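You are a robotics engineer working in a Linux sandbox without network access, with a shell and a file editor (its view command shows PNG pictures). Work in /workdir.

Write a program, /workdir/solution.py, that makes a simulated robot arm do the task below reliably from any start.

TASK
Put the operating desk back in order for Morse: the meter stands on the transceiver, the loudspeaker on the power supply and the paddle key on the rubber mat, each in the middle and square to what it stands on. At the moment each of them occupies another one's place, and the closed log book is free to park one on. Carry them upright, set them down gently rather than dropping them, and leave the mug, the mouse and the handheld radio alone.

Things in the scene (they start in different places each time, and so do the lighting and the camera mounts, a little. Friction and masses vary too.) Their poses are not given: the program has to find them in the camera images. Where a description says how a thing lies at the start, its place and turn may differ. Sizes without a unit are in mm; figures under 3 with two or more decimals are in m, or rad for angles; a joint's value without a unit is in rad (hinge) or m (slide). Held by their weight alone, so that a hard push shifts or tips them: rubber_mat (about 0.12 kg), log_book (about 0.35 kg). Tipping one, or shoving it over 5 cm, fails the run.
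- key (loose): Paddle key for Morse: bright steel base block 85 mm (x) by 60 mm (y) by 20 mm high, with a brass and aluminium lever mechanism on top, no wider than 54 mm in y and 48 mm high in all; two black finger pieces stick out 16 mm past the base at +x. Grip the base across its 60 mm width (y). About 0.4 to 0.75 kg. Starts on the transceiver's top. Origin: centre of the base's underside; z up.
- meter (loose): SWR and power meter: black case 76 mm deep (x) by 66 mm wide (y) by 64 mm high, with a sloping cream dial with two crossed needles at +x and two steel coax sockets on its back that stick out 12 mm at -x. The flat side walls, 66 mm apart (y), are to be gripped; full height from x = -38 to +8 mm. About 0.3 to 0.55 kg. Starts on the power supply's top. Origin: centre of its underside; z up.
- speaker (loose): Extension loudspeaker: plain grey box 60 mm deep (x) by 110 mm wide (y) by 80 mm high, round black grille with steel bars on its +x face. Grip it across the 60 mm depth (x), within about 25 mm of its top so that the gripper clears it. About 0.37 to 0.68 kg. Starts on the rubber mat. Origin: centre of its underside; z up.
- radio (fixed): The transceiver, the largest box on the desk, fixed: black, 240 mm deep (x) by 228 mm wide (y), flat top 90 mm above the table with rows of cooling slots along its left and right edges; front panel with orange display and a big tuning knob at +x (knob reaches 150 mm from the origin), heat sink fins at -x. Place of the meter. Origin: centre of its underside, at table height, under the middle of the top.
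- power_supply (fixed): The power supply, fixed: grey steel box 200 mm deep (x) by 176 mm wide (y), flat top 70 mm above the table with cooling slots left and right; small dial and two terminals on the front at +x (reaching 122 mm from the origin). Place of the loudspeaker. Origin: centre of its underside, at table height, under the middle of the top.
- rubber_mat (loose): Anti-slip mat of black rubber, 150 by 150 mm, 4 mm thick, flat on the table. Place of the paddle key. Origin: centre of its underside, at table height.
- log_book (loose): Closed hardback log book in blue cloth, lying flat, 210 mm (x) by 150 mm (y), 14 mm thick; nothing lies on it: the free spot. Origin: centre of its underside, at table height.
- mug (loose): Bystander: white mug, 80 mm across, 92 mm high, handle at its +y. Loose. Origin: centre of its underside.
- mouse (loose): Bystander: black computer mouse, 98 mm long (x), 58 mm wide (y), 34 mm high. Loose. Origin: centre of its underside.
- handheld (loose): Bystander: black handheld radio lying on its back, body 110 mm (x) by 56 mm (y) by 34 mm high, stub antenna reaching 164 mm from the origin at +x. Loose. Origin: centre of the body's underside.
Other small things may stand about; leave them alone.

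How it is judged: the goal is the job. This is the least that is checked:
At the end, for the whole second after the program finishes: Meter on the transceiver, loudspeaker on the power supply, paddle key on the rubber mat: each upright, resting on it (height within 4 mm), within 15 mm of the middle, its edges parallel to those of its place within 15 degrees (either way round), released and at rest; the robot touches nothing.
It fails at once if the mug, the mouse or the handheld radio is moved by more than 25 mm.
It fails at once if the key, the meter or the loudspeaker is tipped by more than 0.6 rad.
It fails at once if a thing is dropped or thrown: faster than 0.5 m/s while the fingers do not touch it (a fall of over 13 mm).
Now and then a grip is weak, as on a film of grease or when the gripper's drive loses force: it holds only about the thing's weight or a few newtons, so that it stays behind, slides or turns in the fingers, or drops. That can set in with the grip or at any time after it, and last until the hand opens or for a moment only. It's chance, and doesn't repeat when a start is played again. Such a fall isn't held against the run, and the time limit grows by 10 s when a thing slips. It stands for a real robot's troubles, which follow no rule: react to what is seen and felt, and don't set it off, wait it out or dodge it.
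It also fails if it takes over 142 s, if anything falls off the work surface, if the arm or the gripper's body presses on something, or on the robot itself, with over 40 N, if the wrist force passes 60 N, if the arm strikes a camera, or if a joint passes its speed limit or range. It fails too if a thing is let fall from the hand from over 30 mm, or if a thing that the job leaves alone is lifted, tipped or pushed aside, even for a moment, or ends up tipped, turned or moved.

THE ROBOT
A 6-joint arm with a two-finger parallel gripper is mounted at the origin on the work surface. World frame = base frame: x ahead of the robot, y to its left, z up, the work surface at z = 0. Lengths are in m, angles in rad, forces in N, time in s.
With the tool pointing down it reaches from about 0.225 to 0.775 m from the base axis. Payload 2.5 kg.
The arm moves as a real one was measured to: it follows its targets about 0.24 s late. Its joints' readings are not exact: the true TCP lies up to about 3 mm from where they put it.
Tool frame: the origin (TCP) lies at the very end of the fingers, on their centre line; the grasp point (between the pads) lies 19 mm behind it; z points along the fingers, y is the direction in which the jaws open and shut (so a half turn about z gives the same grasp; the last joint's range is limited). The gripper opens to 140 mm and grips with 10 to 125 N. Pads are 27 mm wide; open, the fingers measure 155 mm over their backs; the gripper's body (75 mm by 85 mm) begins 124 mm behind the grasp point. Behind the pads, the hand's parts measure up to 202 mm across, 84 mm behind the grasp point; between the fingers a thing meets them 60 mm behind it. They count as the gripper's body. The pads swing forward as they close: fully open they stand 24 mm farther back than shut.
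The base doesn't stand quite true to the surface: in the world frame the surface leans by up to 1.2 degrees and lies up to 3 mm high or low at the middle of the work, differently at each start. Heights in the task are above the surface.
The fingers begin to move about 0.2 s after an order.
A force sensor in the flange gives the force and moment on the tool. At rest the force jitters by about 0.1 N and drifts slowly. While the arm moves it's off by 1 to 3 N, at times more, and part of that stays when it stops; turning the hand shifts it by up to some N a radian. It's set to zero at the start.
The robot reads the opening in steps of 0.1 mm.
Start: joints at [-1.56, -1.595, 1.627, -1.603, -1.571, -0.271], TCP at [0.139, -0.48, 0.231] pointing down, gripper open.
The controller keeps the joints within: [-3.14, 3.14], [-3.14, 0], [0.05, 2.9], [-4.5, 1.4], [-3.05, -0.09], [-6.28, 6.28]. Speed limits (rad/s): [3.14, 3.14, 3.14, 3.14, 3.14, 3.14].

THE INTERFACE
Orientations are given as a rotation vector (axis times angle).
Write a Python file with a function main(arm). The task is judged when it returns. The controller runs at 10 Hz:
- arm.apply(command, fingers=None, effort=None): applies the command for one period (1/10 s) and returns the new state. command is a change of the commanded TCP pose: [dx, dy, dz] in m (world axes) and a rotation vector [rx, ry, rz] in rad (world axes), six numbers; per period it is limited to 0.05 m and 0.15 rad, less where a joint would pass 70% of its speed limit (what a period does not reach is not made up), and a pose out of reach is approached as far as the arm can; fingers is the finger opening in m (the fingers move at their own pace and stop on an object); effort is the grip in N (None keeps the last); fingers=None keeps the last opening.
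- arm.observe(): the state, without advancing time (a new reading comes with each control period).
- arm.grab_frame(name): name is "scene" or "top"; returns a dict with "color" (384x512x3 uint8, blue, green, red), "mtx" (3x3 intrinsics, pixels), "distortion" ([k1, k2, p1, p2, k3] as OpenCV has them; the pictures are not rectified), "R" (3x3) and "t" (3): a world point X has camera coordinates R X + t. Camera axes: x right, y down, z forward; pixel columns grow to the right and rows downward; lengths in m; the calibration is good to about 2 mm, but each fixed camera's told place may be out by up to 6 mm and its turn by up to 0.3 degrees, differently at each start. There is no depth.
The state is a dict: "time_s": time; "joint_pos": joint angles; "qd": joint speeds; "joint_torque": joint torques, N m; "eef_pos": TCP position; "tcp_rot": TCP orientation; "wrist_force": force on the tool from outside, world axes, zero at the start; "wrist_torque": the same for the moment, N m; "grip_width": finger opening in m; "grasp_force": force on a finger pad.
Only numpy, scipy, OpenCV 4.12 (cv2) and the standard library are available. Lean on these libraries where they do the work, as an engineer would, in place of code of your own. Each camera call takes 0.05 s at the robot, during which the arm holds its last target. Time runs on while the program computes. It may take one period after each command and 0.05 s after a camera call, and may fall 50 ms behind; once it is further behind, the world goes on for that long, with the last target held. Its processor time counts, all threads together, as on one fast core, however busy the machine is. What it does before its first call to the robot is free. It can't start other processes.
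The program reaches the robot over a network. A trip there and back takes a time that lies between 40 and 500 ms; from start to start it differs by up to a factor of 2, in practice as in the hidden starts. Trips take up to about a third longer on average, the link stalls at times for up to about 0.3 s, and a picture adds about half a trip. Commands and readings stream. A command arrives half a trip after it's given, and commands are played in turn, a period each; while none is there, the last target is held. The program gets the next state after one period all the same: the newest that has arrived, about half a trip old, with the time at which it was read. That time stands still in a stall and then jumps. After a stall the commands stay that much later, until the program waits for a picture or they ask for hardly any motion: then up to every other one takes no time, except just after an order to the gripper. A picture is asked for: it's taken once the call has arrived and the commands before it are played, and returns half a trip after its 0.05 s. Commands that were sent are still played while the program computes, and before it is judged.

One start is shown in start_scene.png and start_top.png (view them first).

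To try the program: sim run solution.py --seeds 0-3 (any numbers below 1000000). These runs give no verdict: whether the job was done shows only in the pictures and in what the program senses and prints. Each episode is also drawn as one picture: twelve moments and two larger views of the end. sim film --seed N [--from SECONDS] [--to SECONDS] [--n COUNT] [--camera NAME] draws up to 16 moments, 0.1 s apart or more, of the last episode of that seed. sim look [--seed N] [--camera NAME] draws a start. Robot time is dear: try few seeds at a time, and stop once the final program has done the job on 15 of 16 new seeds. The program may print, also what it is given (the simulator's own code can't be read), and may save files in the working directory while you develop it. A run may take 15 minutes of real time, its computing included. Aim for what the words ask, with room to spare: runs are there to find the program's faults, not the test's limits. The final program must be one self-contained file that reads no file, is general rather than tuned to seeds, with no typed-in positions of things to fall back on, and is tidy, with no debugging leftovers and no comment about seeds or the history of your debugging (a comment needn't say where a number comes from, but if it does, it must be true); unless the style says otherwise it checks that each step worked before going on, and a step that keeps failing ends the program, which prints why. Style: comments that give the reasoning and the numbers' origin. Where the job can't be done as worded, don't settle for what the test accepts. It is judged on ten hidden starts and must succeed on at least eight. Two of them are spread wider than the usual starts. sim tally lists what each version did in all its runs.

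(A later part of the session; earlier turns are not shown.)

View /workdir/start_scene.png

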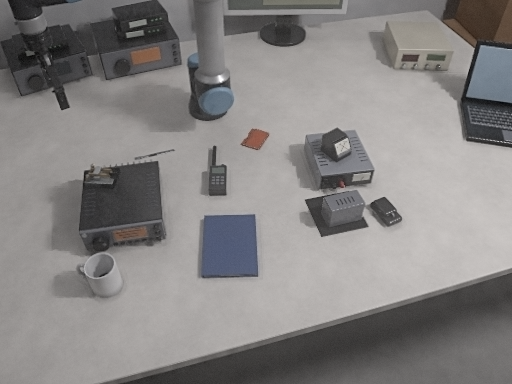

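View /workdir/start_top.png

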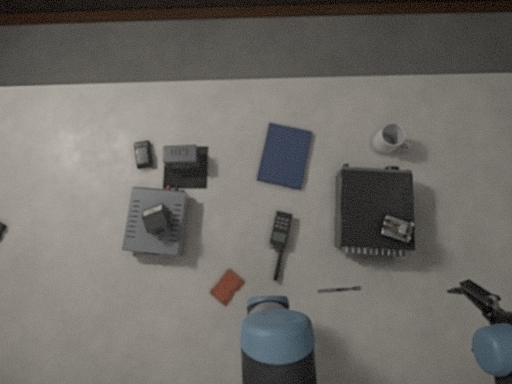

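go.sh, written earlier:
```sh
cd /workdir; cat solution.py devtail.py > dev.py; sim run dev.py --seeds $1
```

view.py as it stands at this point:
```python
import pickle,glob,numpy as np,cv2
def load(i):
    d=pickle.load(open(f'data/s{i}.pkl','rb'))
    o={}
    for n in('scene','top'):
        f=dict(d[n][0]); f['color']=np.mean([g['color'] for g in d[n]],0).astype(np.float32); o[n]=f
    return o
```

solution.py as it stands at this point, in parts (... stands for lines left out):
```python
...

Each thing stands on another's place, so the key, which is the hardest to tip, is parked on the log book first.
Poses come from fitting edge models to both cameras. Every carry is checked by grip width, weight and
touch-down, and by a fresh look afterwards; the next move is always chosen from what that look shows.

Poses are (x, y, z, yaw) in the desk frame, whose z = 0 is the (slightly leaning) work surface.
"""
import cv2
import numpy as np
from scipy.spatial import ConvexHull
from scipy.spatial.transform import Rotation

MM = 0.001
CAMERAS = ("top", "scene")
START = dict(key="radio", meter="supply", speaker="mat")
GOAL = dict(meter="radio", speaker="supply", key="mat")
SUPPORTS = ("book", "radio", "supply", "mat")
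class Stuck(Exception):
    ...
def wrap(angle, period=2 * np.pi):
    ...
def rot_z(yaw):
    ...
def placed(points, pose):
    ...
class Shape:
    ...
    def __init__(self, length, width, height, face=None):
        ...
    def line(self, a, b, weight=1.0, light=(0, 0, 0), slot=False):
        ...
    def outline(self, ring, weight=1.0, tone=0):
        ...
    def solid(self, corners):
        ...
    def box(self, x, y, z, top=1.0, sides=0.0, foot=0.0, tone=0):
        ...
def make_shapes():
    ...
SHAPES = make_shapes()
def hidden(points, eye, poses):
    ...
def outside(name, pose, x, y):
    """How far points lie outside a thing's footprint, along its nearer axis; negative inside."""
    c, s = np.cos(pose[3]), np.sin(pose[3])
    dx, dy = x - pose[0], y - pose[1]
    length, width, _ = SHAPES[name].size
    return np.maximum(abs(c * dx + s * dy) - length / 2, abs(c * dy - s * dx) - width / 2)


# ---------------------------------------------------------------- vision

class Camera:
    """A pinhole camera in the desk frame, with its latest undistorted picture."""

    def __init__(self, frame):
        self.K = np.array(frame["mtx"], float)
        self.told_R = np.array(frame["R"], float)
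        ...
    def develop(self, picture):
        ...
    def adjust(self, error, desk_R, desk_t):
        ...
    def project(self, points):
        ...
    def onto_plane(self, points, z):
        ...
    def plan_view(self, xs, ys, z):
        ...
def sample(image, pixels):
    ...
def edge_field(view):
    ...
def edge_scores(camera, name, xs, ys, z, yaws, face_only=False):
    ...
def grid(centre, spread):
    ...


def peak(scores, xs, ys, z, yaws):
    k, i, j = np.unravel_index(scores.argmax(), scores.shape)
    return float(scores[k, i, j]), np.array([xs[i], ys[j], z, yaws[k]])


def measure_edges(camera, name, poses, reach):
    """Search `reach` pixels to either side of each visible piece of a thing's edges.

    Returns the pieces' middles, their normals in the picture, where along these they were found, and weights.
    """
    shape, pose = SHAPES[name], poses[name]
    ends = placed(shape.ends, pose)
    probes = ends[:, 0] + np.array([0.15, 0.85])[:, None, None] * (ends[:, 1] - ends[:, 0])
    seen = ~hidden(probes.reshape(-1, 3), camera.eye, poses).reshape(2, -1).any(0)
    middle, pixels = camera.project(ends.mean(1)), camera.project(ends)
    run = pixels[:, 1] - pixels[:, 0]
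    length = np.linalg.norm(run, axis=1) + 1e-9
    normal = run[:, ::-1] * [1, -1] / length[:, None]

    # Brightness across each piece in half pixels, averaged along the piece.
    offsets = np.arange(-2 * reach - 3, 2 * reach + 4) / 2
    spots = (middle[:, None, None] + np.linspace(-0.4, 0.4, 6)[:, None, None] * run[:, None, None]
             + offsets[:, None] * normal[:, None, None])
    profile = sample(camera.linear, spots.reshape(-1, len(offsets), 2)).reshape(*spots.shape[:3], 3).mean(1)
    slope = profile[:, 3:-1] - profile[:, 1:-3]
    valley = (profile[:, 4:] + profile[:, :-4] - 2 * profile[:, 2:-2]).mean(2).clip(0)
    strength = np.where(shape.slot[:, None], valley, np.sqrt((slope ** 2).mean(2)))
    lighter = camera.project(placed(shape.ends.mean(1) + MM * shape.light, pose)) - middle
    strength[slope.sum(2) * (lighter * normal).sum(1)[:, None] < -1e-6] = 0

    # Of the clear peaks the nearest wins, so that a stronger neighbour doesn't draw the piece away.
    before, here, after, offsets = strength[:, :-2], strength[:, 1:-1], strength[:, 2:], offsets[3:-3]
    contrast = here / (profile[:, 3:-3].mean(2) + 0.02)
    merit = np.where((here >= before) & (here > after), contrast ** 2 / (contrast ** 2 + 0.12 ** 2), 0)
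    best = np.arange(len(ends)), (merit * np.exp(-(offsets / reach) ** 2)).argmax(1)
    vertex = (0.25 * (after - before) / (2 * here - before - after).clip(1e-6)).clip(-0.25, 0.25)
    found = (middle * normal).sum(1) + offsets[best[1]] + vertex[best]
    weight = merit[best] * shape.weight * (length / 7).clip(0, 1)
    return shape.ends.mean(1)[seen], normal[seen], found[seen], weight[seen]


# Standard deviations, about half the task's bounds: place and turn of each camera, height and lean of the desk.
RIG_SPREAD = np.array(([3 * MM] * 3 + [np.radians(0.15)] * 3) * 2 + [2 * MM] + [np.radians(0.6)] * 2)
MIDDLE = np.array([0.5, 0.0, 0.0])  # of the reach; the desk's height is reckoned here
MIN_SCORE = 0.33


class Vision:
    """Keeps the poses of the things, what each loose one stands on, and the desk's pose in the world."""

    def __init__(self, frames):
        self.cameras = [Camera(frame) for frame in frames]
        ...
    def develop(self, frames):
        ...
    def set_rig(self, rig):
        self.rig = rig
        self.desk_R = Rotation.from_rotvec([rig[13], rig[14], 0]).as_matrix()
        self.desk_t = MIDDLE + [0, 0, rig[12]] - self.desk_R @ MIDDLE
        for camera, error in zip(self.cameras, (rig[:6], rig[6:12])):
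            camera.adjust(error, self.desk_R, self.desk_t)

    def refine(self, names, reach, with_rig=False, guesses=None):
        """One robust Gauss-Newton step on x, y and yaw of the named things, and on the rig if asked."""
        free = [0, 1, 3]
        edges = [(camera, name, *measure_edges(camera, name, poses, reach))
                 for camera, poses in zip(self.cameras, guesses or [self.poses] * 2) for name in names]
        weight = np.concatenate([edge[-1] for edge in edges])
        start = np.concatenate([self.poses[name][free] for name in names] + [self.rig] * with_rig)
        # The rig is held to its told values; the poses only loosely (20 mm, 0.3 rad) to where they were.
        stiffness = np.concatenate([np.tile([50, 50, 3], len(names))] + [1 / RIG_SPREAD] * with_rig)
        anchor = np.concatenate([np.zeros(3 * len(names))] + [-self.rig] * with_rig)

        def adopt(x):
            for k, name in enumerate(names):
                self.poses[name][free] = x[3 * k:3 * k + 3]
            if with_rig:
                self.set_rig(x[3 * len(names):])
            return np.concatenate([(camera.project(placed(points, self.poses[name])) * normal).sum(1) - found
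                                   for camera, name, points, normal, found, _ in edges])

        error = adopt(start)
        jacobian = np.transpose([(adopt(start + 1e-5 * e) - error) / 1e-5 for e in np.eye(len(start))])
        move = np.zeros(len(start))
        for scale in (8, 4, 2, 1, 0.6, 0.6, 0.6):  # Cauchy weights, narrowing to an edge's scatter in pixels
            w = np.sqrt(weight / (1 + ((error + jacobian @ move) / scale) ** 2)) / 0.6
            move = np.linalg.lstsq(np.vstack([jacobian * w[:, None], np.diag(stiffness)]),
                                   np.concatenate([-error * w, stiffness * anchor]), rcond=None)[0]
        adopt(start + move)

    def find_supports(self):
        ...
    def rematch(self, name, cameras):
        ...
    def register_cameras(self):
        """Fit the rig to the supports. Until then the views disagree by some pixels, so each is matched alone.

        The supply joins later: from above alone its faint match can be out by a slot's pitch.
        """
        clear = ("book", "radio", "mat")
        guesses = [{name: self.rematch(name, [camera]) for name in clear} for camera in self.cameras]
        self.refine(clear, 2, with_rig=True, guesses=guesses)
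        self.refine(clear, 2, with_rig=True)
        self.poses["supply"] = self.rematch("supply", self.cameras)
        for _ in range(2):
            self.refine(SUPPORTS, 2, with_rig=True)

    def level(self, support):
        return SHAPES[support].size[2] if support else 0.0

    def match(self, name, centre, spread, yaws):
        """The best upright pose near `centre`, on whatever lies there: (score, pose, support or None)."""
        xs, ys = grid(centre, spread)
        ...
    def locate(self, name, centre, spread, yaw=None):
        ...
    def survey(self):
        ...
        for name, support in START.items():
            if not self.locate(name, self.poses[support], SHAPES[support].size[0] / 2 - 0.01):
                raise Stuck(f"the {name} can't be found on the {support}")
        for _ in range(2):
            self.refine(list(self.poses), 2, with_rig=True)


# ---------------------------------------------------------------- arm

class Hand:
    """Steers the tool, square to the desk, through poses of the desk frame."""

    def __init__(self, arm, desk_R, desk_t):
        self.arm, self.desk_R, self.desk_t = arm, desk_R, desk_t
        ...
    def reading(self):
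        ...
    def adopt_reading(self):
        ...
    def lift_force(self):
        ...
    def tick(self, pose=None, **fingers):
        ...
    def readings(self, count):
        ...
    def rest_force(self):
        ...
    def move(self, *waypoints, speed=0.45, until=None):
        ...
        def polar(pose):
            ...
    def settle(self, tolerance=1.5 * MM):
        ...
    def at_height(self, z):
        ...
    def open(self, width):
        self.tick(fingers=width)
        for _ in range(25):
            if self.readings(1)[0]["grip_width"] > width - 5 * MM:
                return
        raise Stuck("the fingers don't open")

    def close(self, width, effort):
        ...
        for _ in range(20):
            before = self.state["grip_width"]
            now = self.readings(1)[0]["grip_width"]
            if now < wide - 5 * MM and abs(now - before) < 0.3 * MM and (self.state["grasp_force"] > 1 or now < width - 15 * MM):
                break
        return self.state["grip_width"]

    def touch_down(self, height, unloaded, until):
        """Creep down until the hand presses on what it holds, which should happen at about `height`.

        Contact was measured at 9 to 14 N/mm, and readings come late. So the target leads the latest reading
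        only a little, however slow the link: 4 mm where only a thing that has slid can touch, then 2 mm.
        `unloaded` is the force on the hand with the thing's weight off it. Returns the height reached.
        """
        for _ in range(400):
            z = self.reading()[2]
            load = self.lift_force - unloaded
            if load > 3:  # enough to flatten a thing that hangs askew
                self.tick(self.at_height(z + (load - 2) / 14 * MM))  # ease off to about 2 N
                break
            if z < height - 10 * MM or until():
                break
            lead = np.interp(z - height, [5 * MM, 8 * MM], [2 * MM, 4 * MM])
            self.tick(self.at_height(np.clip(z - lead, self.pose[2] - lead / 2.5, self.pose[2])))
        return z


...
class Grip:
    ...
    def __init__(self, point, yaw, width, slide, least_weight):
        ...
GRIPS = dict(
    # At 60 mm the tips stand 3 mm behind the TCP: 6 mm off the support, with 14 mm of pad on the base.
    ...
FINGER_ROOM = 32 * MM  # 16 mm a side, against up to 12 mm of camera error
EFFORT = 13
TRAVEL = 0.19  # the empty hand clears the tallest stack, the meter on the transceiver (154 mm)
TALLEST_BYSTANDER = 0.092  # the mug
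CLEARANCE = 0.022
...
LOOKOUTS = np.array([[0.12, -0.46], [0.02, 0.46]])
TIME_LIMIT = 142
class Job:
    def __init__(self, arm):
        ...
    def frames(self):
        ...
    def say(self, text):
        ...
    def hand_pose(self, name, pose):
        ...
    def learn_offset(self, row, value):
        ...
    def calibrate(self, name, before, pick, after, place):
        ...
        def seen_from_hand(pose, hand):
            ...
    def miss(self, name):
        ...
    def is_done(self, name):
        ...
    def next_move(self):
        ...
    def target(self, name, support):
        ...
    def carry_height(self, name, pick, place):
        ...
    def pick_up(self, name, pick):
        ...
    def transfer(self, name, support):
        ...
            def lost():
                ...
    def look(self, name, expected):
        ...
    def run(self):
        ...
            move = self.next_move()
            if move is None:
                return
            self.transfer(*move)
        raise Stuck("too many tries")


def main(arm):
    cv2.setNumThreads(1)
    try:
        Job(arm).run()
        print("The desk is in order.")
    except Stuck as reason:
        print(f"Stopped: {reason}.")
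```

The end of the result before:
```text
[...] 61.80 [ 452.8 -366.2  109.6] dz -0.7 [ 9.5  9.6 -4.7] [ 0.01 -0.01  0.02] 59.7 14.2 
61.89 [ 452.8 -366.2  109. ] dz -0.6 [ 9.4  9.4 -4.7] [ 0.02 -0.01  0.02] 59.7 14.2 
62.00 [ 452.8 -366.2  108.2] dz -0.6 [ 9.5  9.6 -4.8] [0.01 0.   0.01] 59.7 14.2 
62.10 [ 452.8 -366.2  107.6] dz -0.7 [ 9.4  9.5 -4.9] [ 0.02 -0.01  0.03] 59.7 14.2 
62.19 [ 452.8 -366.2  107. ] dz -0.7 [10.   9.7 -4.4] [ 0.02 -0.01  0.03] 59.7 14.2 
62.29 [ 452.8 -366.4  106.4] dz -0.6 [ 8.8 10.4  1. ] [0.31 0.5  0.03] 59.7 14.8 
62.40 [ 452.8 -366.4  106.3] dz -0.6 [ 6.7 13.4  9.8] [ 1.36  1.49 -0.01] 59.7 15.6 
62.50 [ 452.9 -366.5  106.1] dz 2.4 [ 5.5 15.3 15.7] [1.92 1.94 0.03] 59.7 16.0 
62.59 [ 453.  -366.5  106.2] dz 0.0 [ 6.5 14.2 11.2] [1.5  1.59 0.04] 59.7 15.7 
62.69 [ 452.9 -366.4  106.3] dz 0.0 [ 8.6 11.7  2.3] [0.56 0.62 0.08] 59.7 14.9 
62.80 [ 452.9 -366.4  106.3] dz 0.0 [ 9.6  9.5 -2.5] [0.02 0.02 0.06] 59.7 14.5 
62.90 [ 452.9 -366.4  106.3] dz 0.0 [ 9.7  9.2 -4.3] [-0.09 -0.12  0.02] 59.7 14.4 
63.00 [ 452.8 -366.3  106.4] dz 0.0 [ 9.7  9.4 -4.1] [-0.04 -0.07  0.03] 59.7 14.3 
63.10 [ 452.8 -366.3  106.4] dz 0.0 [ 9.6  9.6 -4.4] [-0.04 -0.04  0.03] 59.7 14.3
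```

```bash
cd /workdir; cat > t5.py <<'E'
import pickle,glob,sys,numpy as np,cv2
import solution as V
from multiprocessing import Pool
cv2.setNumThreads(1)
def looks(L):
    out=[];cur=[]
    for n,i,f in L['fr']:
        if n=='top': cur.append(f)
        else: out.append([dict(cur[0],color=np.mean([c['color'] for c in cur],0)),f]); cur=[]
    return out
def run(p):
    K=looks(pickle.load(open(p,'rb')))
    if len(K)!=5: return []
    v=V.Vision(K[0]); v.survey(); R=[]; yaws=np.radians(np.arange(0,360,6)); rng=np.random.default_rng(0)
    for k,(n,s) in enumerate([('key','book'),('meter','radio'),('speaker','supply'),('key','mat')]):
        v.develop(K[k+1])
        sc,pose,sup=v.match(n,v.poses[s],.021,yaws); v.poses[n]=pose
        w=v.match(n,v.poses[s][:2]+rng.uniform(-.08,.08,2),.12,yaws)
        fs=[]
        for c in([.42,-.38],[.62,-.15],[.62,.15],[.42,.38],[.42,0],[.72,.4],[.7,-.4]):
            if abs(np.array(c)-pose[:2]).max()>.17: r=v.match(n,np.array(c),.12,yaws); fs.append((round(r[0],2),r[2]))
        R.append((n,s,round(sc,2),round(w[0],2),round(np.linalg.norm((w[1]-pose)[:3])*1e3),max(fs,key=lambda t:t[0])))
    return R
if __name__=='__main__':
    R=sum(Pool(4).map(run,sorted(glob.glob('logs/*.pkl'))),[])
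    for r in sorted(R,key=lambda r:r[:3]): print(r)
E
OMP_NUM_THREADS=1 python3 t5.py
python3 - <<'E'
import sys; sys.path.insert(0,'/workdir')
from t5 import *
K=looks(pickle.load(open('/workdir/logs/0.04888.pkl','rb')))
cv2.imwrite('/workdir/a.png',np.vstack([np.hstack([k[c]['color'] for k in K[1:5]]) for c in(0,1)]).astype(np.uint8))
E
```

View /workdir/a.png

```text
('key', 'book', 0.49, 0.5, 1, (0.55, None))
('key', 'book', 0.54, 0.54, 3, (0.55, None))
('key', 'book', 0.55, 0.52, 1, (0.57, None))
('key', 'book', 0.56, 0.55, 2, (0.56, None))
('key', 'book', 0.58, 0.57, 3, (0.51, None))
('key', 'book', 0.58, 0.56, 2, (0.53, None))
('key', 'mat', 0.53, 0.53, 1, (0.55, None))
('key', 'mat', 0.61, 0.6, 2, (0.51, None))
('key', 'mat', 0.64, 0.64, 1, (0.56, None))
('key', 'mat', 0.66, 0.67, 1, (0.53, None))
('key', 'mat', 0.7, 0.68, 2, (0.56, None))
('key', 'mat', 0.7, 0.69, 2, (0.56, None))
('meter', 'radio', 0.47, 0.45, 3, (0.43, None))
('meter', 'radio', 0.48, 0.45, 3, (0.39, None))
('meter', 'radio', 0.48, 0.46, 23, (0.4, None))
('meter', 'radio', 0.5, 0.52, 3, (0.42, None))
('meter', 'radio', 0.54, 0.55, 4, (0.47, None))
('meter', 'radio', 0.57, 0.56, 3, (0.45, None))
('speaker', 'supply', 0.41, 0.43, 4, (0.47, None))
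('speaker', 'supply', 0.43, 0.4, 4, (0.4, 'radio'))
('speaker', 'supply', 0.44, 0.46, 2, (0.53, None))
('speaker', 'supply', 0.45, 0.44, 3, (0.32, 'radio'))
('speaker', 'supply', 0.46, 0.44, 6, (0.42, None))
('speaker', 'supply', 0.47, 0.44, 4, (0.4, None))
```

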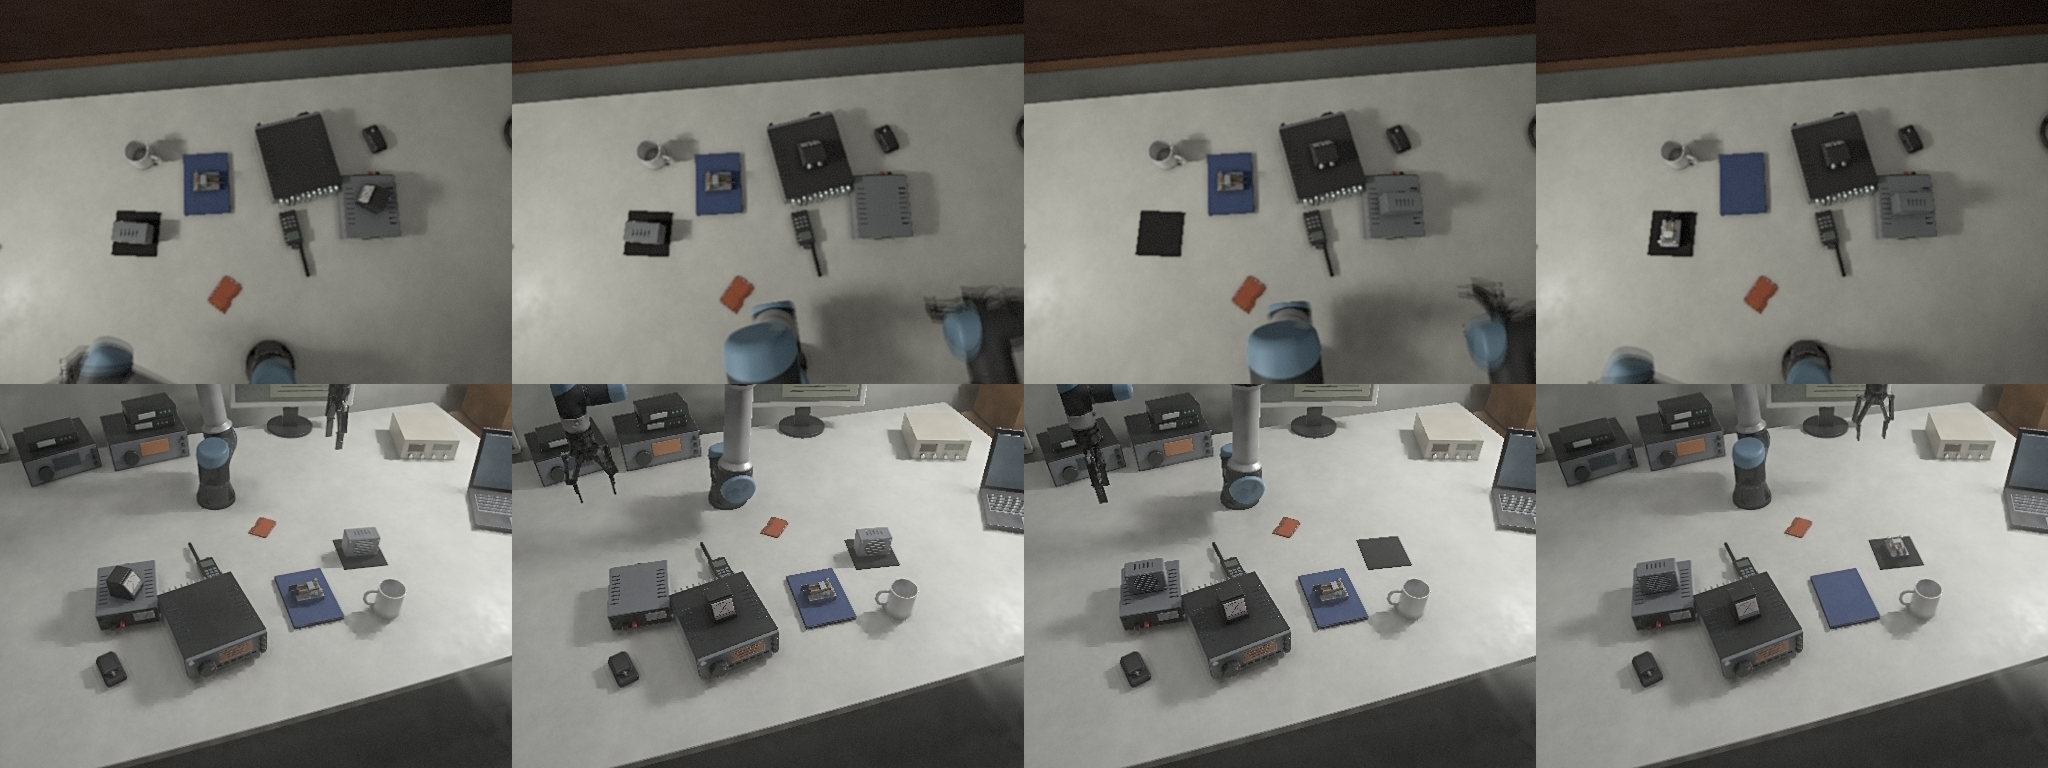

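```bash
cd /workdir; python3 - <<'E'
s=open('solution.py').read()
s=s.replace("import cv2\n","import copy\n\nimport cv2\n",1)
s=s.replace('''    Returns the pieces' middles, their normals in the picture, where along these they were found, and weights.
''','''    Returns the pieces' middles, their normals in the picture, where along these they were found,
    how clearly (0 to 1), and their weights in the model.
''')
s=s.replace('''    weight = merit[best] * shape.weight * (length / 7).clip(0, 1)
    return shape.ends.mean(1)[seen], normal[seen], found[seen], weight[seen]
''','''    weight = shape.weight * (length / 7).clip(0, 1)  # a foreshortened piece says less
    return shape.ends.mean(1)[seen], normal[seen], found[seen], merit[best][seen], weight[seen]
''')
s=s.replace('''        """One robust Gauss-Newton step on x, y and yaw of the named things, and on the rig if asked."""''','''        """One robust Gauss-Newton step on x, y and yaw of the named things, and on the rig if asked.

        `guesses` are poses per camera at which to seek the edges. Returns the share of edges that fit.
        """''')
s=s.replace("def refine(self, names, reach, with_rig=False, guesses=None)","def refine(self, names, with_rig=False, guesses=None)")
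s=s.replace("measure_edges(camera, name, poses, reach))","measure_edges(camera, name, poses))").replace("def measure_edges(camera, name, poses, reach):","def measure_edges(camera, name, poses, reach=2):")
s=s.replace("        weight = np.concatenate([edge[-1] for edge in edges])\n","        merit, weight = (np.concatenate([edge[k] for edge in edges]) for k in (-2, -1))\n")
s=s.replace("found, _ in edges])","found, *_ in edges])").replace("np.sqrt(weight / (1 +","np.sqrt(merit * weight / (1 +")
s=s.replace("        adopt(start + move)\n","        return np.average(merit * np.exp(-adopt(start + move) ** 2), weights=weight)\n")
s=s.replace("clear, 2, ","clear, ").replace("SUPPORTS, 2, ","SUPPORTS, ")
s=s.replace("MIN_SCORE = 0.33\n","MIN_FIT = 0.35\n")
a=s.index("    def level("); b=s.index("# ---------------------------------------------------------------- arm")
s=s[:a]+'''    def candidates(self, name, centre, spread, yaws, earlier):
        """Likely upright poses near `centre`, each with what it would stand on (None for the bare desk)."""
        xs, ys = grid(centre, spread)
        areas = {support: outside(support, self.poses[support], xs[:, None], ys) < 0 for support in SUPPORTS}
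        areas[None] = ~np.any(list(areas.values()), 0)
        found = []
        for support, area in areas.items():
            for other in self.stands_on.keys() - {name}:
                area &= outside(other, self.poses[other], xs[:, None], ys) > 0.02
            if not area.any():
                continue
            z = level(support)
            scores = sum(edge_scores(camera, name, xs, ys, z, yaws) for camera in self.cameras)
            if earlier:
                # The mouse and the handheld match nearly as well as a loose thing, but they did so before too.
                elsewhere = outside(name, self.poses[name], xs[:, None], ys) > 0.01
                scores -= sum(edge_scores(camera, name, xs, ys, z, yaws) for camera in earlier).clip(0) * elsewhere
            scores *= area
            for _ in range(3):  # a box turned by a half or a quarter is the usual rival
                score, pose = peak(scores, xs, ys, z, yaws)
                found.append((score, pose, support))
                scores[abs(wrap(yaws - pose[3])) < 0.5] = 0
        best = max((score for score, _, _ in found), default=0)
        return [(pose, support) for score, pose, support in found if score > 0.75 * best]

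    def locate(self, name, centre, spread, yaw=None, earlier=None):
        """Find a loose thing near `centre`, at about the given yaw or at any; False if it isn't there."""
        yaws = np.radians(np.arange(0, 360, 6)) if yaw is None else yaw + np.radians(np.arange(-12, 13, 4))
        best = MIN_FIT, self.poses.get(name), self.stands_on.get(name)
        self.fits = []
        for pose, support in self.candidates(name, centre, spread, yaws, earlier):
            self.poses[name] = pose
            for _ in range(3):
                fit = self.refine([name])
            self.fits.append((fit, pose, support))
            if fit > best[0]:
                best = fit, pose, support
        self.fit, self.poses[name], self.stands_on[name] = best
        return best[0] > MIN_FIT

    def survey(self):
        """The first look: find everything, and fit the rig to it."""
        self.find_supports()
        self.register_cameras()
        for name, support in START.items():
            if not self.locate(name, self.poses[support], SHAPES[support].size[0] / 2 - 0.01):
                raise Stuck(f"the {name} can't be found on the {support}")
        for _ in range(2):
            self.refine(list(self.poses), with_rig=True)

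    def review(self, frames, moved, expected, fell):
        """A later look: find all that can move again, first the thing let go at `expected`."""
        earlier = [copy.copy(camera) for camera in self.cameras]
        self.develop(frames)
        for name in ("mat", "book"):
            self.poses[name] = self.rematch(name, self.cameras)
        for name in sorted(GOAL, key=lambda name: name != moved):
            near = expected if name == moved else self.poses[name]
            if (fell and name == moved) or not self.locate(name, near, 0.03, yaw=near[3]):
                # A falling thing flies on for some cm, and so does the hand before it notices.
                if not self.locate(name, near, 0.18, earlier=earlier):
                    raise Stuck(f"the {name} isn't seen standing upright anywhere near where it was")
            if name == moved:
                self.moved_fit = self.fit
        for _ in range(2):
            self.refine(["mat", "book", *GOAL])


'''+s[b:]
s=s.replace('''# ---------------------------------------------------------------- vision
''','''def level(support):
    """Height of a support's top; None is the bare desk."""
    return SHAPES[support].size[2] if support else 0.0


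# ---------------------------------------------------------------- vision
''')
a=s.index("    def touch_down"); b=s.index("def main(arm)")
s=s[:a]+'''    def feel_down(self, height, floor, limit, until=None):
        """Creep down until the upward force passes `limit` (True), or to `floor`; contact is due at `height`.

        Contact was measured at 9 to 14 N/mm, and readings come late. So the target leads the latest reading
        only a little, however slow the link: by 4 mm where a touch would be a surprise, then by 1.4 mm.
        """
        sag = np.clip(self.pose[2] - self.reading()[2], 0, 1.2 * MM)  # the arm gives about 0.1 mm per N of load
        for _ in range(400):
            z = self.reading()[2]
            if self.lift_force > limit:
                self.tick(self.at_height(z))  # takes back the lead
                return True
            if z < floor + 0.2 * MM or (until and until()):
                break
            lead = np.interp(z - height, [2.5 * MM, 6 * MM], [1.4 * MM, 4 * MM])
            self.tick(self.at_height(max(floor, np.clip(z + sag - lead, self.pose[2] - lead / 2.5, self.pose[2]))))
        return False


# ---------------------------------------------------------------- the job

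class Grip:
    """How a thing is held: the TCP in its frame and its width there (mm), the hand's yaw, its least weight (N)."""

    def __init__(self, point, width, yaw, least_weight):
        self.point, self.width, self.yaw, self.least_weight = np.array(point) * MM, width * MM, yaw, least_weight


GRIPS = dict(
    # At 60 mm the tips stand 3 mm behind the TCP: 6 mm off the support, with 14 mm of pad on the base.
    key=Grip((0, 0, 3), 60, 0, 3.9),
    # Behind the middle, where the sloping front puts the weight and the walls have their full height.
    meter=Grip((-6, 0, 16), 66, 0, 2.9),
    # The grasp point, 19 mm above the TCP, lies 24 mm under the top.
    speaker=Grip((0, 0, 37), 60, np.pi / 2, 3.6),
)
FINGER_ROOM = 32 * MM  # 16 mm a side, against up to 12 mm of camera error
# The pads' friction was measured at about 1, so 13 N holds over three times the heaviest thing (7.4 N),
# yet lets one that lands early slide up between the pads far below the wrist's 60 N.
EFFORT = 13
TEST_LIFT = 10 * MM  # to weigh a thing; a fall from here does no harm
TRAVEL = 0.19  # the empty hand clears the tallest stack, the meter on the transceiver (154 mm)
OVER_BYSTANDERS = 0.114  # 22 mm over the tallest, the mug
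# Far to the right and to the left, where the arm hides nothing ahead of it from either camera: (x, y).
LOOKOUTS = np.array([[0.12, -0.46], [0.02, 0.46]])
# Distance from the middle and turn against the edges: what is aimed for, and the task's limits less seeing error.
NEAT, PASSABLE = (6 * MM, np.radians(5)), (12 * MM, np.radians(12))
LAST_TOUCH_UP = 115  # s; one takes about 20 of the 142 allowed
TRIES = 5  # moves per thing


class Job:
    def __init__(self, arm):
        self.arm = arm
        self.vision = Vision(self.frames())
        self.vision.survey()
        self.hand = Hand(arm, self.vision.desk_R, self.vision.desk_t)
        # Where the arm meets a point, less where the cameras see it; learnt from each set-down.
        self.offset, self.offset_cov = np.zeros(2), np.eye(2) * (4 * MM) ** 2
        self.held_width = 0.0

    def frames(self):
        """A frame of each camera; the top one is twice as noisy, so three of its pictures are averaged."""
        tops = [self.arm.grab_frame("top") for _ in range(3)]
        top = dict(tops[0], color=np.mean([frame["color"] for frame in tops], 0))
        return [top, self.arm.grab_frame("scene")]

    def say(self, text):
        print(f"{self.hand.state['time_s']:5.1f} s  {text}")

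    # ---- what to do next

    def miss(self, name):
        pose, place = self.vision.poses[name], self.vision.poses[GOAL[name]]
        return np.linalg.norm((pose - place)[:2]), abs(wrap(pose[3] - place[3], np.pi))

    def is_done(self, name):
        allowed = NEAT if self.hand.state["time_s"] < LAST_TOUCH_UP else PASSABLE
        return self.vision.stands_on[name] == GOAL[name] and np.all(np.less(self.miss(name), allowed))

    def is_free(self, support, name):
        poses, stands_on = self.vision.poses, self.vision.stands_on
        return all(stands_on[other] != support and outside(other, poses[other], *poses[support][:2]) > 0.07
                   for other in GOAL if other != name)

    def next_move(self):
        """(thing, support), or None when all is in order."""
        todo = [name for name in GOAL if not self.is_done(name)]
        todo.sort(key=lambda name: self.vision.stands_on[name] == GOAL[name])  # touching up comes last
        moves = [(name, GOAL[name]) for name in todo] + [(name, "book") for name in reversed(todo)]
        for name, support in moves:
            if self.is_free(support, name):
                return name, support
        if todo:
            raise Stuck("no place is free")
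        return None

    def target(self, name, support):
        pose, place = self.vision.poses[name], self.vision.poses[support]
        turn = wrap(place[3] - pose[3], np.pi)
        if support == "book":
            # Jaws along the book, where they have most room, and the longer way round:
            # after a turn of over 90 degrees the next look shows both parts of the offset.
            turn = wrap(place[3] + np.pi / 2 - GRIPS[name].yaw - pose[3], np.pi)
            turn -= np.copysign(np.pi, turn)
        return np.array([*place[:2], level(support), pose[3] + turn])

    def hand_poses(self, name, *poses):
        """The hand's poses for one grasp: of the half turns, the nearest that spares the last joint's ends."""
        grip = GRIPS[name]
        hands = np.array([np.append(placed(grip.point, pose) + [*self.offset, 0], pose[3] + grip.yaw) for pose in poses])
        flips = [flip for flip in np.pi * np.arange(-6, 7) if abs(hands[:, 3] + flip).max() < 3.6]
        hands[:, 3] += min(flips, key=lambda flip: abs(hands[0, 3] + flip - self.hand.pose[3]))
        return hands

    def carry_height(self, name, pick, place):
        """As low a TCP height as clears everything near the way, even if the thing slides to the pads' ends."""
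        radius = np.linspace(np.hypot(*pick[:2]), np.hypot(*place[:2]), 60)
        angle = np.linspace(np.arctan2(pick[1], pick[0]), np.arctan2(place[1], place[0]), 60)
        x, y = radius * np.cos(angle), radius * np.sin(angle)
        # 95 mm covers the carried thing's corners (66) and knobs and sockets, which the models lack (30).
        tops = [pose[2] + SHAPES[other].size[2] for other, pose in self.vision.poses.items()
                if other != name and outside(other, pose, x, y).min() < 0.095]
        return max(OVER_BYSTANDERS + GRIPS[name].point[2], max(tops) + SHAPES[name].face + 8 * MM)

    # ---- the cameras' offset from the arm

    def learn_offset(self, row, value):
        """Kalman update with row . offset = value, good to 1.5 mm; a wild value means that the thing slid."""
        variance = row @ self.offset_cov @ row + (1.5 * MM) ** 2
        surprise = value - row @ self.offset
        if surprise ** 2 < 9 * variance:
            gain = self.offset_cov @ row / variance
            self.offset = self.offset + gain * surprise
            self.offset_cov = self.offset_cov - np.outer(gain, row @ self.offset_cov)

    def calibrate(self, name, before, pick, place):
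        """The jaws centre a thing between them, and along the pads it stays where it was picked up."""
        def seen_from_hand(pose, hand):
            axes = rot_z(hand[3])[:2, :2].T
            return axes, axes @ (placed(GRIPS[name].point, pose) - hand[:3])[:2]

        (along0, _), gap0 = seen_from_hand(before, pick)
        (along1, across1), gap1 = seen_from_hand(self.vision.poses[name], place)
        self.learn_offset(across1, -gap1[1])
        self.learn_offset(along1 - along0, gap0[0] - gap1[0])

    # ---- one move

    def lost(self):
        """The fingers are told to close 20 mm further than the thing allows, and do so once it's gone."""
        return self.hand.state["grip_width"] < self.held_width - 5 * MM

    def reach_around(self, name, pick):
        """Lower the open fingers around a thing."""
        hand, width = self.hand, GRIPS[name].width
        hand.tick(fingers=width + FINGER_ROOM)
        hand.move(hand.at_height(TRAVEL), [*pick[:2], TRAVEL, pick[3]])
        hand.settle(8 * MM)
        if self.vision.stands_on[name]:
            hand.move(pick, speed=0.2)
            hand.settle()
            return
        # It fell on the bare desk, where anything may stand beside it: feel the way down, with less room if need be.
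        for room in (FINGER_ROOM, FINGER_ROOM / 2):
            hand.move(hand.at_height(0.1), speed=0.2)
            hand.tick(fingers=width + room)
            hand.settle()
            if not hand.feel_down(-1, pick[2], hand.rest_force() + 3):
                hand.settle()
                return
        hand.move(hand.at_height(TRAVEL))
        raise Stuck(f"the fingers find no room beside the {name}")

    def set_down(self, name, height, unloaded, weight):
        """Lower a thing until it stands; `unloaded` is the force on the hand without its weight."""
        for _ in range(4):
            # Pressing with 3 N and more flattens a thing that hangs askew. Heights are good to about 3 mm.
            self.hand.feel_down(height, height - 10 * MM, unloaded + 3, until=self.lost)
            z = self.hand.reading()[2]
            self.hand.readings(3)
            force = self.hand.rest_force()
            self.say(f"touch {(z - height) / MM:.1f} then {force - unloaded:.1f}")
            if force > unloaded - weight / 2 or self.lost():
                return
            if z - height < 3 * MM:
                self.hand.move(self.hand.at_height(self.hand.pose[2] - 0.5 * MM))
        raise Stuck(f"the {name} still hangs in the fingers where it should stand")

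    def carry(self, name, pick, place):
        """Grip, weigh, carry and set down; True if the thing was still in the fingers when it got there."""
        hand, grip = self.hand, GRIPS[name]
        empty = hand.rest_force()
        self.held_width = hand.close(grip.width, EFFORT)
        if abs(self.held_width - grip.width) > 4 * MM:
            self.say(f"the fingers closed to {self.held_width / MM:.0f} mm, which isn't the {name}'s width")
            return False
        hand.move(hand.at_height(pick[2] + TEST_LIFT), speed=0.04)
        hand.settle(2.5 * MM)
        weight = empty - hand.rest_force()
        if weight < 0.6 * grip.least_weight or self.lost():
            self.say(f"the {name} stayed behind")
            self.set_down(name, pick[2], empty, grip.least_weight)
            return False

        if np.linalg.norm((place - pick)[:3]) < 0.03 and abs(place[2] - pick[2]) < MM:  # only touching up
            hand.move(place + [0, 0, TEST_LIFT, 0], speed=0.04, until=self.lost)
        else:
            z = self.carry_height(name, pick, place)
            # Quickly only as far down as leaves the fingertips above the thing, should it have slid or fallen.
            hover = place + [0, 0, SHAPES[name].size[2] - grip.point[2] + 5 * MM, 0]
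            z = max(z, hover[2])
            if hand.move(hand.at_height(z), [*place[:2], z, place[3]], speed=0.35, until=self.lost):
                hand.move(hover, speed=0.15, until=self.lost)
        if not self.lost():
            hand.settle(2.5 * MM)
            # The sensor's zero moves on the way, by under 1.5 N upright, so take it afresh.
            self.set_down(name, place[2], min(hand.rest_force() + weight, empty + 1.5), weight)
        if self.lost():
            self.say(f"the {name} slipped from the fingers")
        return not self.lost()

    def transfer(self, name, support):
        """Take a thing to a support, then step aside and look where it ended up."""
        hand, vision = self.hand, self.vision
        self.say(f"taking the {name} to the {support}")
        before, goal = vision.poses[name].copy(), self.target(name, support)
        pick, place = self.hand_poses(name, before, goal)
        self.reach_around(name, pick)
        arrived = self.carry(name, pick, place)
        expected = goal if arrived else hand.reading()
        hand.open(GRIPS[name].width + FINGER_ROOM)
        z = max(TRAVEL, hand.pose[2])
        hand.move(hand.at_height(z), [*LOOKOUTS[int(hand.pose[1] > 0)], z, hand.pose[3]], speed=0.6)
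        vision.review(self.frames(), name, expected, fell=not arrived)
        if arrived:
            self.calibrate(name, before, pick, place)
        self.say(f"the {name} stands on the {vision.stands_on[name] or 'desk'}")
        self.say(f"{((vision.poses[name] - goal)[:2] / MM).round(1)} offset {(self.offset / MM).round(1)} fit {vision.moved_fit:.2f}")

    def run(self):
        tries = dict.fromkeys(GOAL, 0)
        while move := self.next_move():
            name, support = move
            tries[name] += 1
            if tries[name] > TRIES:
                raise Stuck(f"the {name} isn't in its place after {TRIES} moves")
            self.transfer(name, support)
        for name, support in GOAL.items():
            distance, turn = self.miss(name)
            self.say(f"{name} on the {support}: {distance / MM:.1f} mm off the middle, {np.degrees(turn):.1f} degrees askew")


'''+s[b:]
s=s.replace('''        self.tick(fingers=width)
        for _ in range(25):''','''        self.tick(fingers=width)
        for _ in range(25):''')
open('solution.py','w').write(s)
E
cat > t5.py <<'E'
import pickle,glob,sys,numpy as np,cv2,copy,time
import solution as V
from multiprocessing import Pool
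cv2.setNumThreads(1)
def looks(L):
    out=[];cur=[]
    for n,i,f in L['fr']:
        if n=='top': cur.append(f)
        else: out.append([dict(cur[0],color=np.mean([c['color'] for c in cur],0)),f]); cur=[]
    return out
def rivals(v,n):
    p=v.poses[n]; r=[f for f,q,s in v.fits if np.linalg.norm((q-p)[:3])>.006 or abs(V.wrap(q[3]-p[3],np.pi))>.1]
    return round(max(r,default=0),2)
def run(p):
    K=looks(pickle.load(open(p,'rb')))
    if len(K)!=5: return []
    v=V.Vision(K[0]); v.survey(); R=[]; rng=np.random.default_rng(0)
    for k,(n,s) in enumerate([('key','book'),('meter','radio'),('speaker','supply'),('key','mat')]):
        e=v.poses[s].copy(); e[3]+=np.pi/2*(s=='book')
        w=copy.deepcopy(v); earlier=copy.deepcopy(v.cameras); t=time.process_time()
        w.develop(K[k+1]); w.locate(n,e[:2]+rng.uniform(-.1,.1,2),.18,earlier=earlier); t=time.process_time()-t
        opts=[]
        for d in(0,np.pi):
            u=copy.deepcopy(v); u.develop(K[k+1]); u.locate(n,e,.03,yaw=e[3]+d); opts.append((u.fit,d))
        e[3]+=max(opts)[1]
        fs=[]
        for c in([.42,-.38],[.62,-.15],[.62,.15],[.42,.38],[.42,0]):
            if abs(np.array(c)-e[:2]).max()>.24:
                u=copy.deepcopy(v); u.develop(K[k+1]); u.locate(n,np.array(c),.18,earlier=earlier); fs.append(round(max([f[0] for f in u.fits],default=0),2))
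        v.review(K[k+1],n,e,False)
        R.append((n,s,round(v.moved_fit,2),'wide',round(w.fit,2),round(np.linalg.norm((w.poses[n]-v.poses[n])[:3])*1e3),'rival',rivals(w,n),'false',max(fs,default=0),round(t,1)))
    return R
def first(i):
    d=pickle.load(open(f'data/s{i}.pkl','rb'))
    v=V.Vision([dict(d['top'][0],color=np.mean([f['color'] for f in d['top']],0)),d['scene'][0]]); v.find_supports(); v.register_cameras(); o=[]
    for n,s in V.START.items():
        v.locate(n,v.poses[s],V.SHAPES[s].size[0]/2-.01); o+=[n,round(v.fit,2),rivals(v,n)]
    return o
if __name__=='__main__':
    R=sum(Pool(4).map(run,sorted(glob.glob('logs/*.pkl'))),[])
    for r in sorted(R,key=lambda r:r[:3]): print(*r)
    for r in Pool(4).map(first,range(24)): print(*r)
E
OMP_NUM_THREADS=1 python3 t5.py
```

```text
key book 0.67 wide 0.66 0 rival 0 false 0.4 1.0
key book 0.71 wide 0.71 0 rival 0.62 false 0.3 1.0
key book 0.72 wide 0.72 0 rival 0 false 0.29 1.5
key book 0.72 wide 0.72 0 rival 0 false 0.4 1.5
key book 0.74 wide 0.73 0 rival 0 false 0.31 1.5
key book 0.74 wide 0.74 0 rival 0 false 0.28 1.5
key mat 0.71 wide 0.72 0 rival 0.61 false 0.23 1.0
key mat 0.73 wide 0.73 0 rival 0 false 0.59 1.0
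key mat 0.74 wide 0.74 0 rival 0 false 0.33 1.5
key mat 0.75 wide 0.75 0 rival 0.59 false 0.3 1.0
key mat 0.78 wide 0.78 0 rival 0 false 0.4 1.0
key mat 0.8 wide 0.8 0 rival 0 false 0.56 1.0
meter radio 0.46 wide 0.46 0 rival 0 false 0.31 1.1
meter radio 0.5 wide 0.5 0 rival 0.35 false 0.22 1.1
meter radio 0.54 wide 0.53 0 rival 0.4 false 0.26 1.6
meter radio 0.54 wide 0.52 1 rival 0.36 false 0.32 1.2
meter radio 0.56 wide 0.56 0 rival 0.38 false 0.38 1.6
meter radio 0.58 wide 0.58 0 rival 0.39 false 0.23 1.1
speaker supply 0.61 wide 0.61 0 rival 0 false 0.27 1.1
speaker supply 0.63 wide 0.6 2 rival 0 false 0.29 1.7
speaker supply 0.63 wide 0.63 0 rival 0 false 0.35 1.8
speaker supply 0.64 wide 0.64 0 rival 0 false 0.28 1.7
speaker supply 0.64 wide 0.61 2 rival 0 false 0.31 1.7
speaker supply 0.69 wide 0.69 0 rival 0 false 0.28 1.7
key 0.73 0 meter 0.68 0 speaker 0.69 0
key 0.76 0 meter 0.7 0 speaker 0.74 0
key 0.71 0 meter 0.67 0.43 speaker 0.71 0
key 0.78 0 meter 0.74 0.39 speaker 0.74 0
key 0.81 0 meter 0.68 0.43 speaker 0.62 0
key 0.67 0 meter 0.66 0.47 speaker 0.71 0
key 0.84 0 meter 0.66 0 speaker 0.71 0
key 0.75 0 meter 0.68 0 speaker 0.65 0
key 0.82 0 meter 0.65 0 speaker 0.65 0
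key 0.75 0 meter 0.65 0 speaker 0.66 0
key 0.74 0 meter 0.61 0 speaker 0.71 0
key 0.8 0 meter 0.72 0 speaker 0.72 0
key 0.77 0 meter 0.74 0 speaker 0.72 0
key 0.71 0 meter 0.66 0 speaker 0.72 0
key 0.68 0 meter 0.64 0 speaker 0.73 0
key 0.76 0 meter 0.68 0 speaker 0.71 0
key 0.76 0 meter 0.68 0 speaker 0.76 0
key 0.79 0 meter 0.7 0.4 speaker 0.64 0
key 0.76 0 meter 0.58 0 speaker 0.68 0
key 0.81 0 meter 0.71 0 speaker 0.67 0
key 0.8 0 meter 0.61 0 speaker 0.66 0
key 0.75 0.48 meter 0.67 0 speaker 0.7 0
key 0.81 0 meter 0.65 0 speaker 0.61 0
key 0.76 0 meter 0.69 0 speaker 0.72 0
```

```bash
cd /workdir; sed -i 's/if score > 0.75 \* best\]/if score > max(0.75 * best, MIN_SCORE)]/; s/^MIN_FIT = 0.35/MIN_SCORE = 0.4\nMIN_FIT = 0.35/' solution.py; OMP_NUM_THREADS=1 python3 t5.py | head -24; bash go.sh 6-11
```

```text
key book 0.67 wide 0.66 0 rival 0 false 0 1.0
key book 0.71 wide 0.71 0 rival 0.62 false 0 1.0
key book 0.72 wide 0.72 0 rival 0 false 0 1.5
key book 0.72 wide 0.72 0 rival 0 false 0.28 1.5
key book 0.74 wide 0.73 0 rival 0 false 0 1.5
key book 0.74 wide 0.74 0 rival 0 false 0.26 1.4
key mat 0.71 wide 0.72 0 rival 0.61 false 0.23 1.0
key mat 0.73 wide 0.73 0 rival 0 false 0.3 1.0
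key mat 0.74 wide 0.74 0 rival 0 false 0.26 1.4
key mat 0.75 wide 0.75 0 rival 0.59 false 0.3 1.0
key mat 0.78 wide 0.78 0 rival 0 false 0 1.0
key mat 0.8 wide 0.8 0 rival 0 false 0 1.0
meter radio 0.46 wide 0.46 0 rival 0 false 0 1.2
meter radio 0.5 wide 0.5 0 rival 0.35 false 0.22 1.1
meter radio 0.54 wide 0.53 0 rival 0.4 false 0 1.7
meter radio 0.54 wide 0.52 1 rival 0.36 false 0.23 1.2
meter radio 0.56 wide 0.56 0 rival 0.38 false 0.38 1.7
meter radio 0.58 wide 0.58 0 rival 0.39 false 0 1.2
speaker supply 0.61 wide 0.61 0 rival 0 false 0 1.1
speaker supply 0.63 wide 0.6 2 rival 0 false 0.29 1.7
speaker supply 0.63 wide 0.63 0 rival 0 false 0.35 1.8
speaker supply 0.64 wide 0.64 0 rival 0 false 0.26 1.8
speaker supply 0.64 wide 0.61 2 rival 0 false 0.31 1.7
speaker supply 0.69 wide 0.69 0 rival 0 false 0.28 1.7
seed 6: ran (112.34 s, 4.33 s of it while the program computed)
  peaks (forces smoothed over 0.04 s; joint_speed as a share of its limit): {'wrist_N': 28.17, 'joint_speed': 0.47}
  printed:
      2.9 s  taking the key to the book
     19.5 s  touch 0.1 then -0.7
     22.5 s  the key stands on the book
     22.5 s  [ 0.4 -0.8] offset [-0.3  0.4] fit 0.70
     22.5 s  taking the meter to the radio
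     33.8 s  the meter stayed behind
     40.9 s  touch -8.8 then -1.8
     42.6 s  touch -9.8 then 2.7
     44.8 s  the meter stands on the supply
     44.8 s  [-157.  -202.9] offset [-0.3  0.4] fit 0.66
     44.8 s  taking the meter to the radio
     62.7 s  touch 0.4 then 1.2
     65.2 s  the meter stands on the radio
     65.2 s  [-2.2  1.5] offset [0.3 0.7] fit 0.58
     65.2 s  taking the speaker to the supply
     87.7 s  touch 0.4 then 3.2
     89.8 s  the speaker stands on the supply
     89.8 s  [ 2.3 -2.9] offset [-0.1  0.7] fit 0.55
     89.8 s  taking the key to the mat
    108.0 s  touch -0.1 then 4.4
    110.3 s  the key stands on the mat
    110.3 s  [-0.8  1.3] offset [-0.   0.6] fit 0.78
    110.3 s  meter on the radio: 3.0 mm off the middle, 0.0 degrees askew
    110.3 s  speaker on the supply: 3.5 mm off the middle, 1.6 degrees askew
    110.3 s  key on the mat: 1.5 mm off the middle, 2.1 degrees askew
    The desk is in order.
    log 0.01024
seed 7: ran (89.78 s, 2.25 s of it while the program computed)
  peaks (forces smoothed over 0.04 s; joint_speed as a share of its limit): {'wrist_N': 14.59, 'joint_speed': 0.57}
  printed:
      2.5 s  taking the key to the book
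     20.0 s  touch -0.8 then -1.7
     22.4 s  the key stands on the book
     22.4 s  [-2.5  3.1] offset [ 2.  -2.1] fit 0.73
     22.4 s  taking the meter to the radio
     40.3 s  touch 2.1 then 0.4
     42.9 s  the meter stands on the radio
     42.9 s  [-1.3 -0.9] offset [ 2.1 -1.8] fit 0.55
     42.9 s  taking the speaker to the supply
     65.8 s  touch -2.3 then 3.6
     67.8 s  the speaker stands on the supply
     67.8 s  [ 3.1 -4.4] offset [ 1.  -1.6] fit 0.63
     67.8 s  taking the key to the mat
     84.9 s  touch 2.5 then 4.7
     87.8 s  the key stands on the mat
     87.8 s  [-1.9  1.3] offset [ 1.5 -1.7] fit 0.75
     87.8 s  meter on the radio: 1.4 mm off the middle, 0.2 degrees askew
     87.8 s  speaker on the supply: 5.2 mm off the middle, 0.1 degrees askew
     87.8 s  key on the mat: 2.3 mm off the middle, 1.9 degrees askew
    The desk is in order.
    log 0.02638
seed 8: ran (93.41 s, 2.42 s of it while the program computed)
  peaks (forces smoothed over 0.04 s; joint_speed as a share of its limit): {'wrist_N': 13.24, 'joint_speed': 0.47}
  printed:
      2.7 s  taking the key to the book
     19.4 s  touch 0.6 then 0.8
     22.4 s  the key stands on the book
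     22.4 s  [ 3.3 -2.7] offset [-3.   0.4] fit 0.70
     22.4 s  taking the meter to the radio
     42.8 s  touch 0.3 then 1.7
     45.3 s  the meter stands on the radio
     45.3 s  [ 0.9 -0. ] offset [-3.2  0.4] fit 0.55
     45.3 s  taking the speaker to the supply
     69.2 s  touch -0.7 then 2.5
     71.3 s  the speaker stands on the supply
     71.3 s  [-0. -3.] offset [-3.4  0.4] fit 0.61
     71.3 s  taking the key to the mat
     89.0 s  touch 0.6 then 2.5
     91.5 s  the key stands on the mat
     91.5 s  [-1.1  1.2] offset [-3.1  0.4] fit 0.79
     91.5 s  meter on the radio: 1.5 mm off the middle, 0.0 degrees askew
     91.5 s  speaker on the supply: 3.0 mm off the middle, 0.9 degrees askew
     91.5 s  key on the mat: 1.6 mm off the middle, 0.3 degrees askew
    The desk is in order.
    log 0.04888
seed 9: stopped at 26.12 s: the force at the wrist passed 60 N (26.12 s, 2.22 s of it while the program computed)
  peaks (forces smoothed over 0.04 s; joint_speed as a share of its limit): {'wrist_N': 67.65, 'joint_speed': 0.53}
  printed:
      2.7 s  taking the key to the book
     20.5 s  touch 1.5 then 0.3
     23.2 s  the key stands on the book
     23.2 s  [3.  8.5] offset [-2.8 -5.4] fit 0.81
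     23.2 s  taking the meter to the radio
seed 10: ran (91.28 s, 2.24 s of it while the program computed)
  peaks (forces smoothed over 0.04 s; joint_speed as a share of its limit): {'wrist_N': 12.19, 'joint_speed': 0.6}
  printed:
      2.6 s  taking the key to the book
     22.5 s  touch -2.1 then 1.2
     25.1 s  the key stands on the book
     25.1 s  [4.5 8. ] offset [-3.5 -3.3] fit 0.76
     25.1 s  taking the meter to the radio
     44.9 s  touch 1.7 then 0.2
     46.9 s  the meter stands on the radio
     46.9 s  [ 0.3 -1.7] offset [-3.6 -3. ] fit 0.52
     46.9 s  taking the speaker to the supply
     63.5 s  touch 0.9 then 2.0
     66.1 s  the speaker stands on the supply
     66.1 s  [-0.5 -0.3] offset [-3.5 -3. ] fit 0.55
     66.1 s  taking the key to the mat
     86.0 s  touch 0.3 then 3.1
     89.3 s  the key stands on the mat
     89.3 s  [-1.7  1.5] offset [-3.  -3.4] fit 0.79
     89.3 s  meter on the radio: 2.1 mm off the middle, 0.8 degrees askew
     89.3 s  speaker on the supply: 0.3 mm off the middle, 0.7 degrees askew
     89.3 s  key on the mat: 2.3 mm off the middle, 1.2 degrees askew
    The desk is in order.
    log 0.01202
seed 11: stopped at 68.42 s: the force at the wrist passed 60 N (68.42 s, 2.08 s of it while the program computed)
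  peaks (forces smoothed over 0.04 s; joint_speed as a share of its limit): {'wrist_N': 60.99, 'joint_speed': 0.58}
  printed:
      2.5 s  taking the key to the book
     20.0 s  touch 4.6 then -0.5
     22.6 s  the key stands on the book
     22.6 s  [-5.8 -0.7] offset [ 5.  -0.9] fit 0.76
     22.6 s  taking the meter to the radio
     39.6 s  touch 1.8 then 0.7
     42.1 s  the meter stands on the radio
     42.1 s  [ 1.7 -1. ] offset [ 5.  -0.9] fit 0.56
     42.1 s  taking the speaker to the supply
     61.4 s  touch 4.7 then 3.8
     64.1 s  the speaker stands on the supply
     64.1 s  [0.2 2.1] offset [ 4.9 -0.9] fit 0.62
     64.1 s  taking the key to the mat
seed 6 drawn, picture: /workdir/pics/film_43_6.png
seed 7 drawn, picture: /workdir/pics/film_43_7.png
seed 8 drawn, picture: /workdir/pics/film_43_8.png
seed 9 drawn, picture: /workdir/pics/film_43_9.png
seed 10 drawn, picture: /workdir/pics/film_43_10.png
seed 11 drawn, picture: /workdir/pics/film_43_11.png
6 run
Exception ignored on flushing sys.stdout:
BrokenPipeError: [Errno 32] Broken pipe
```

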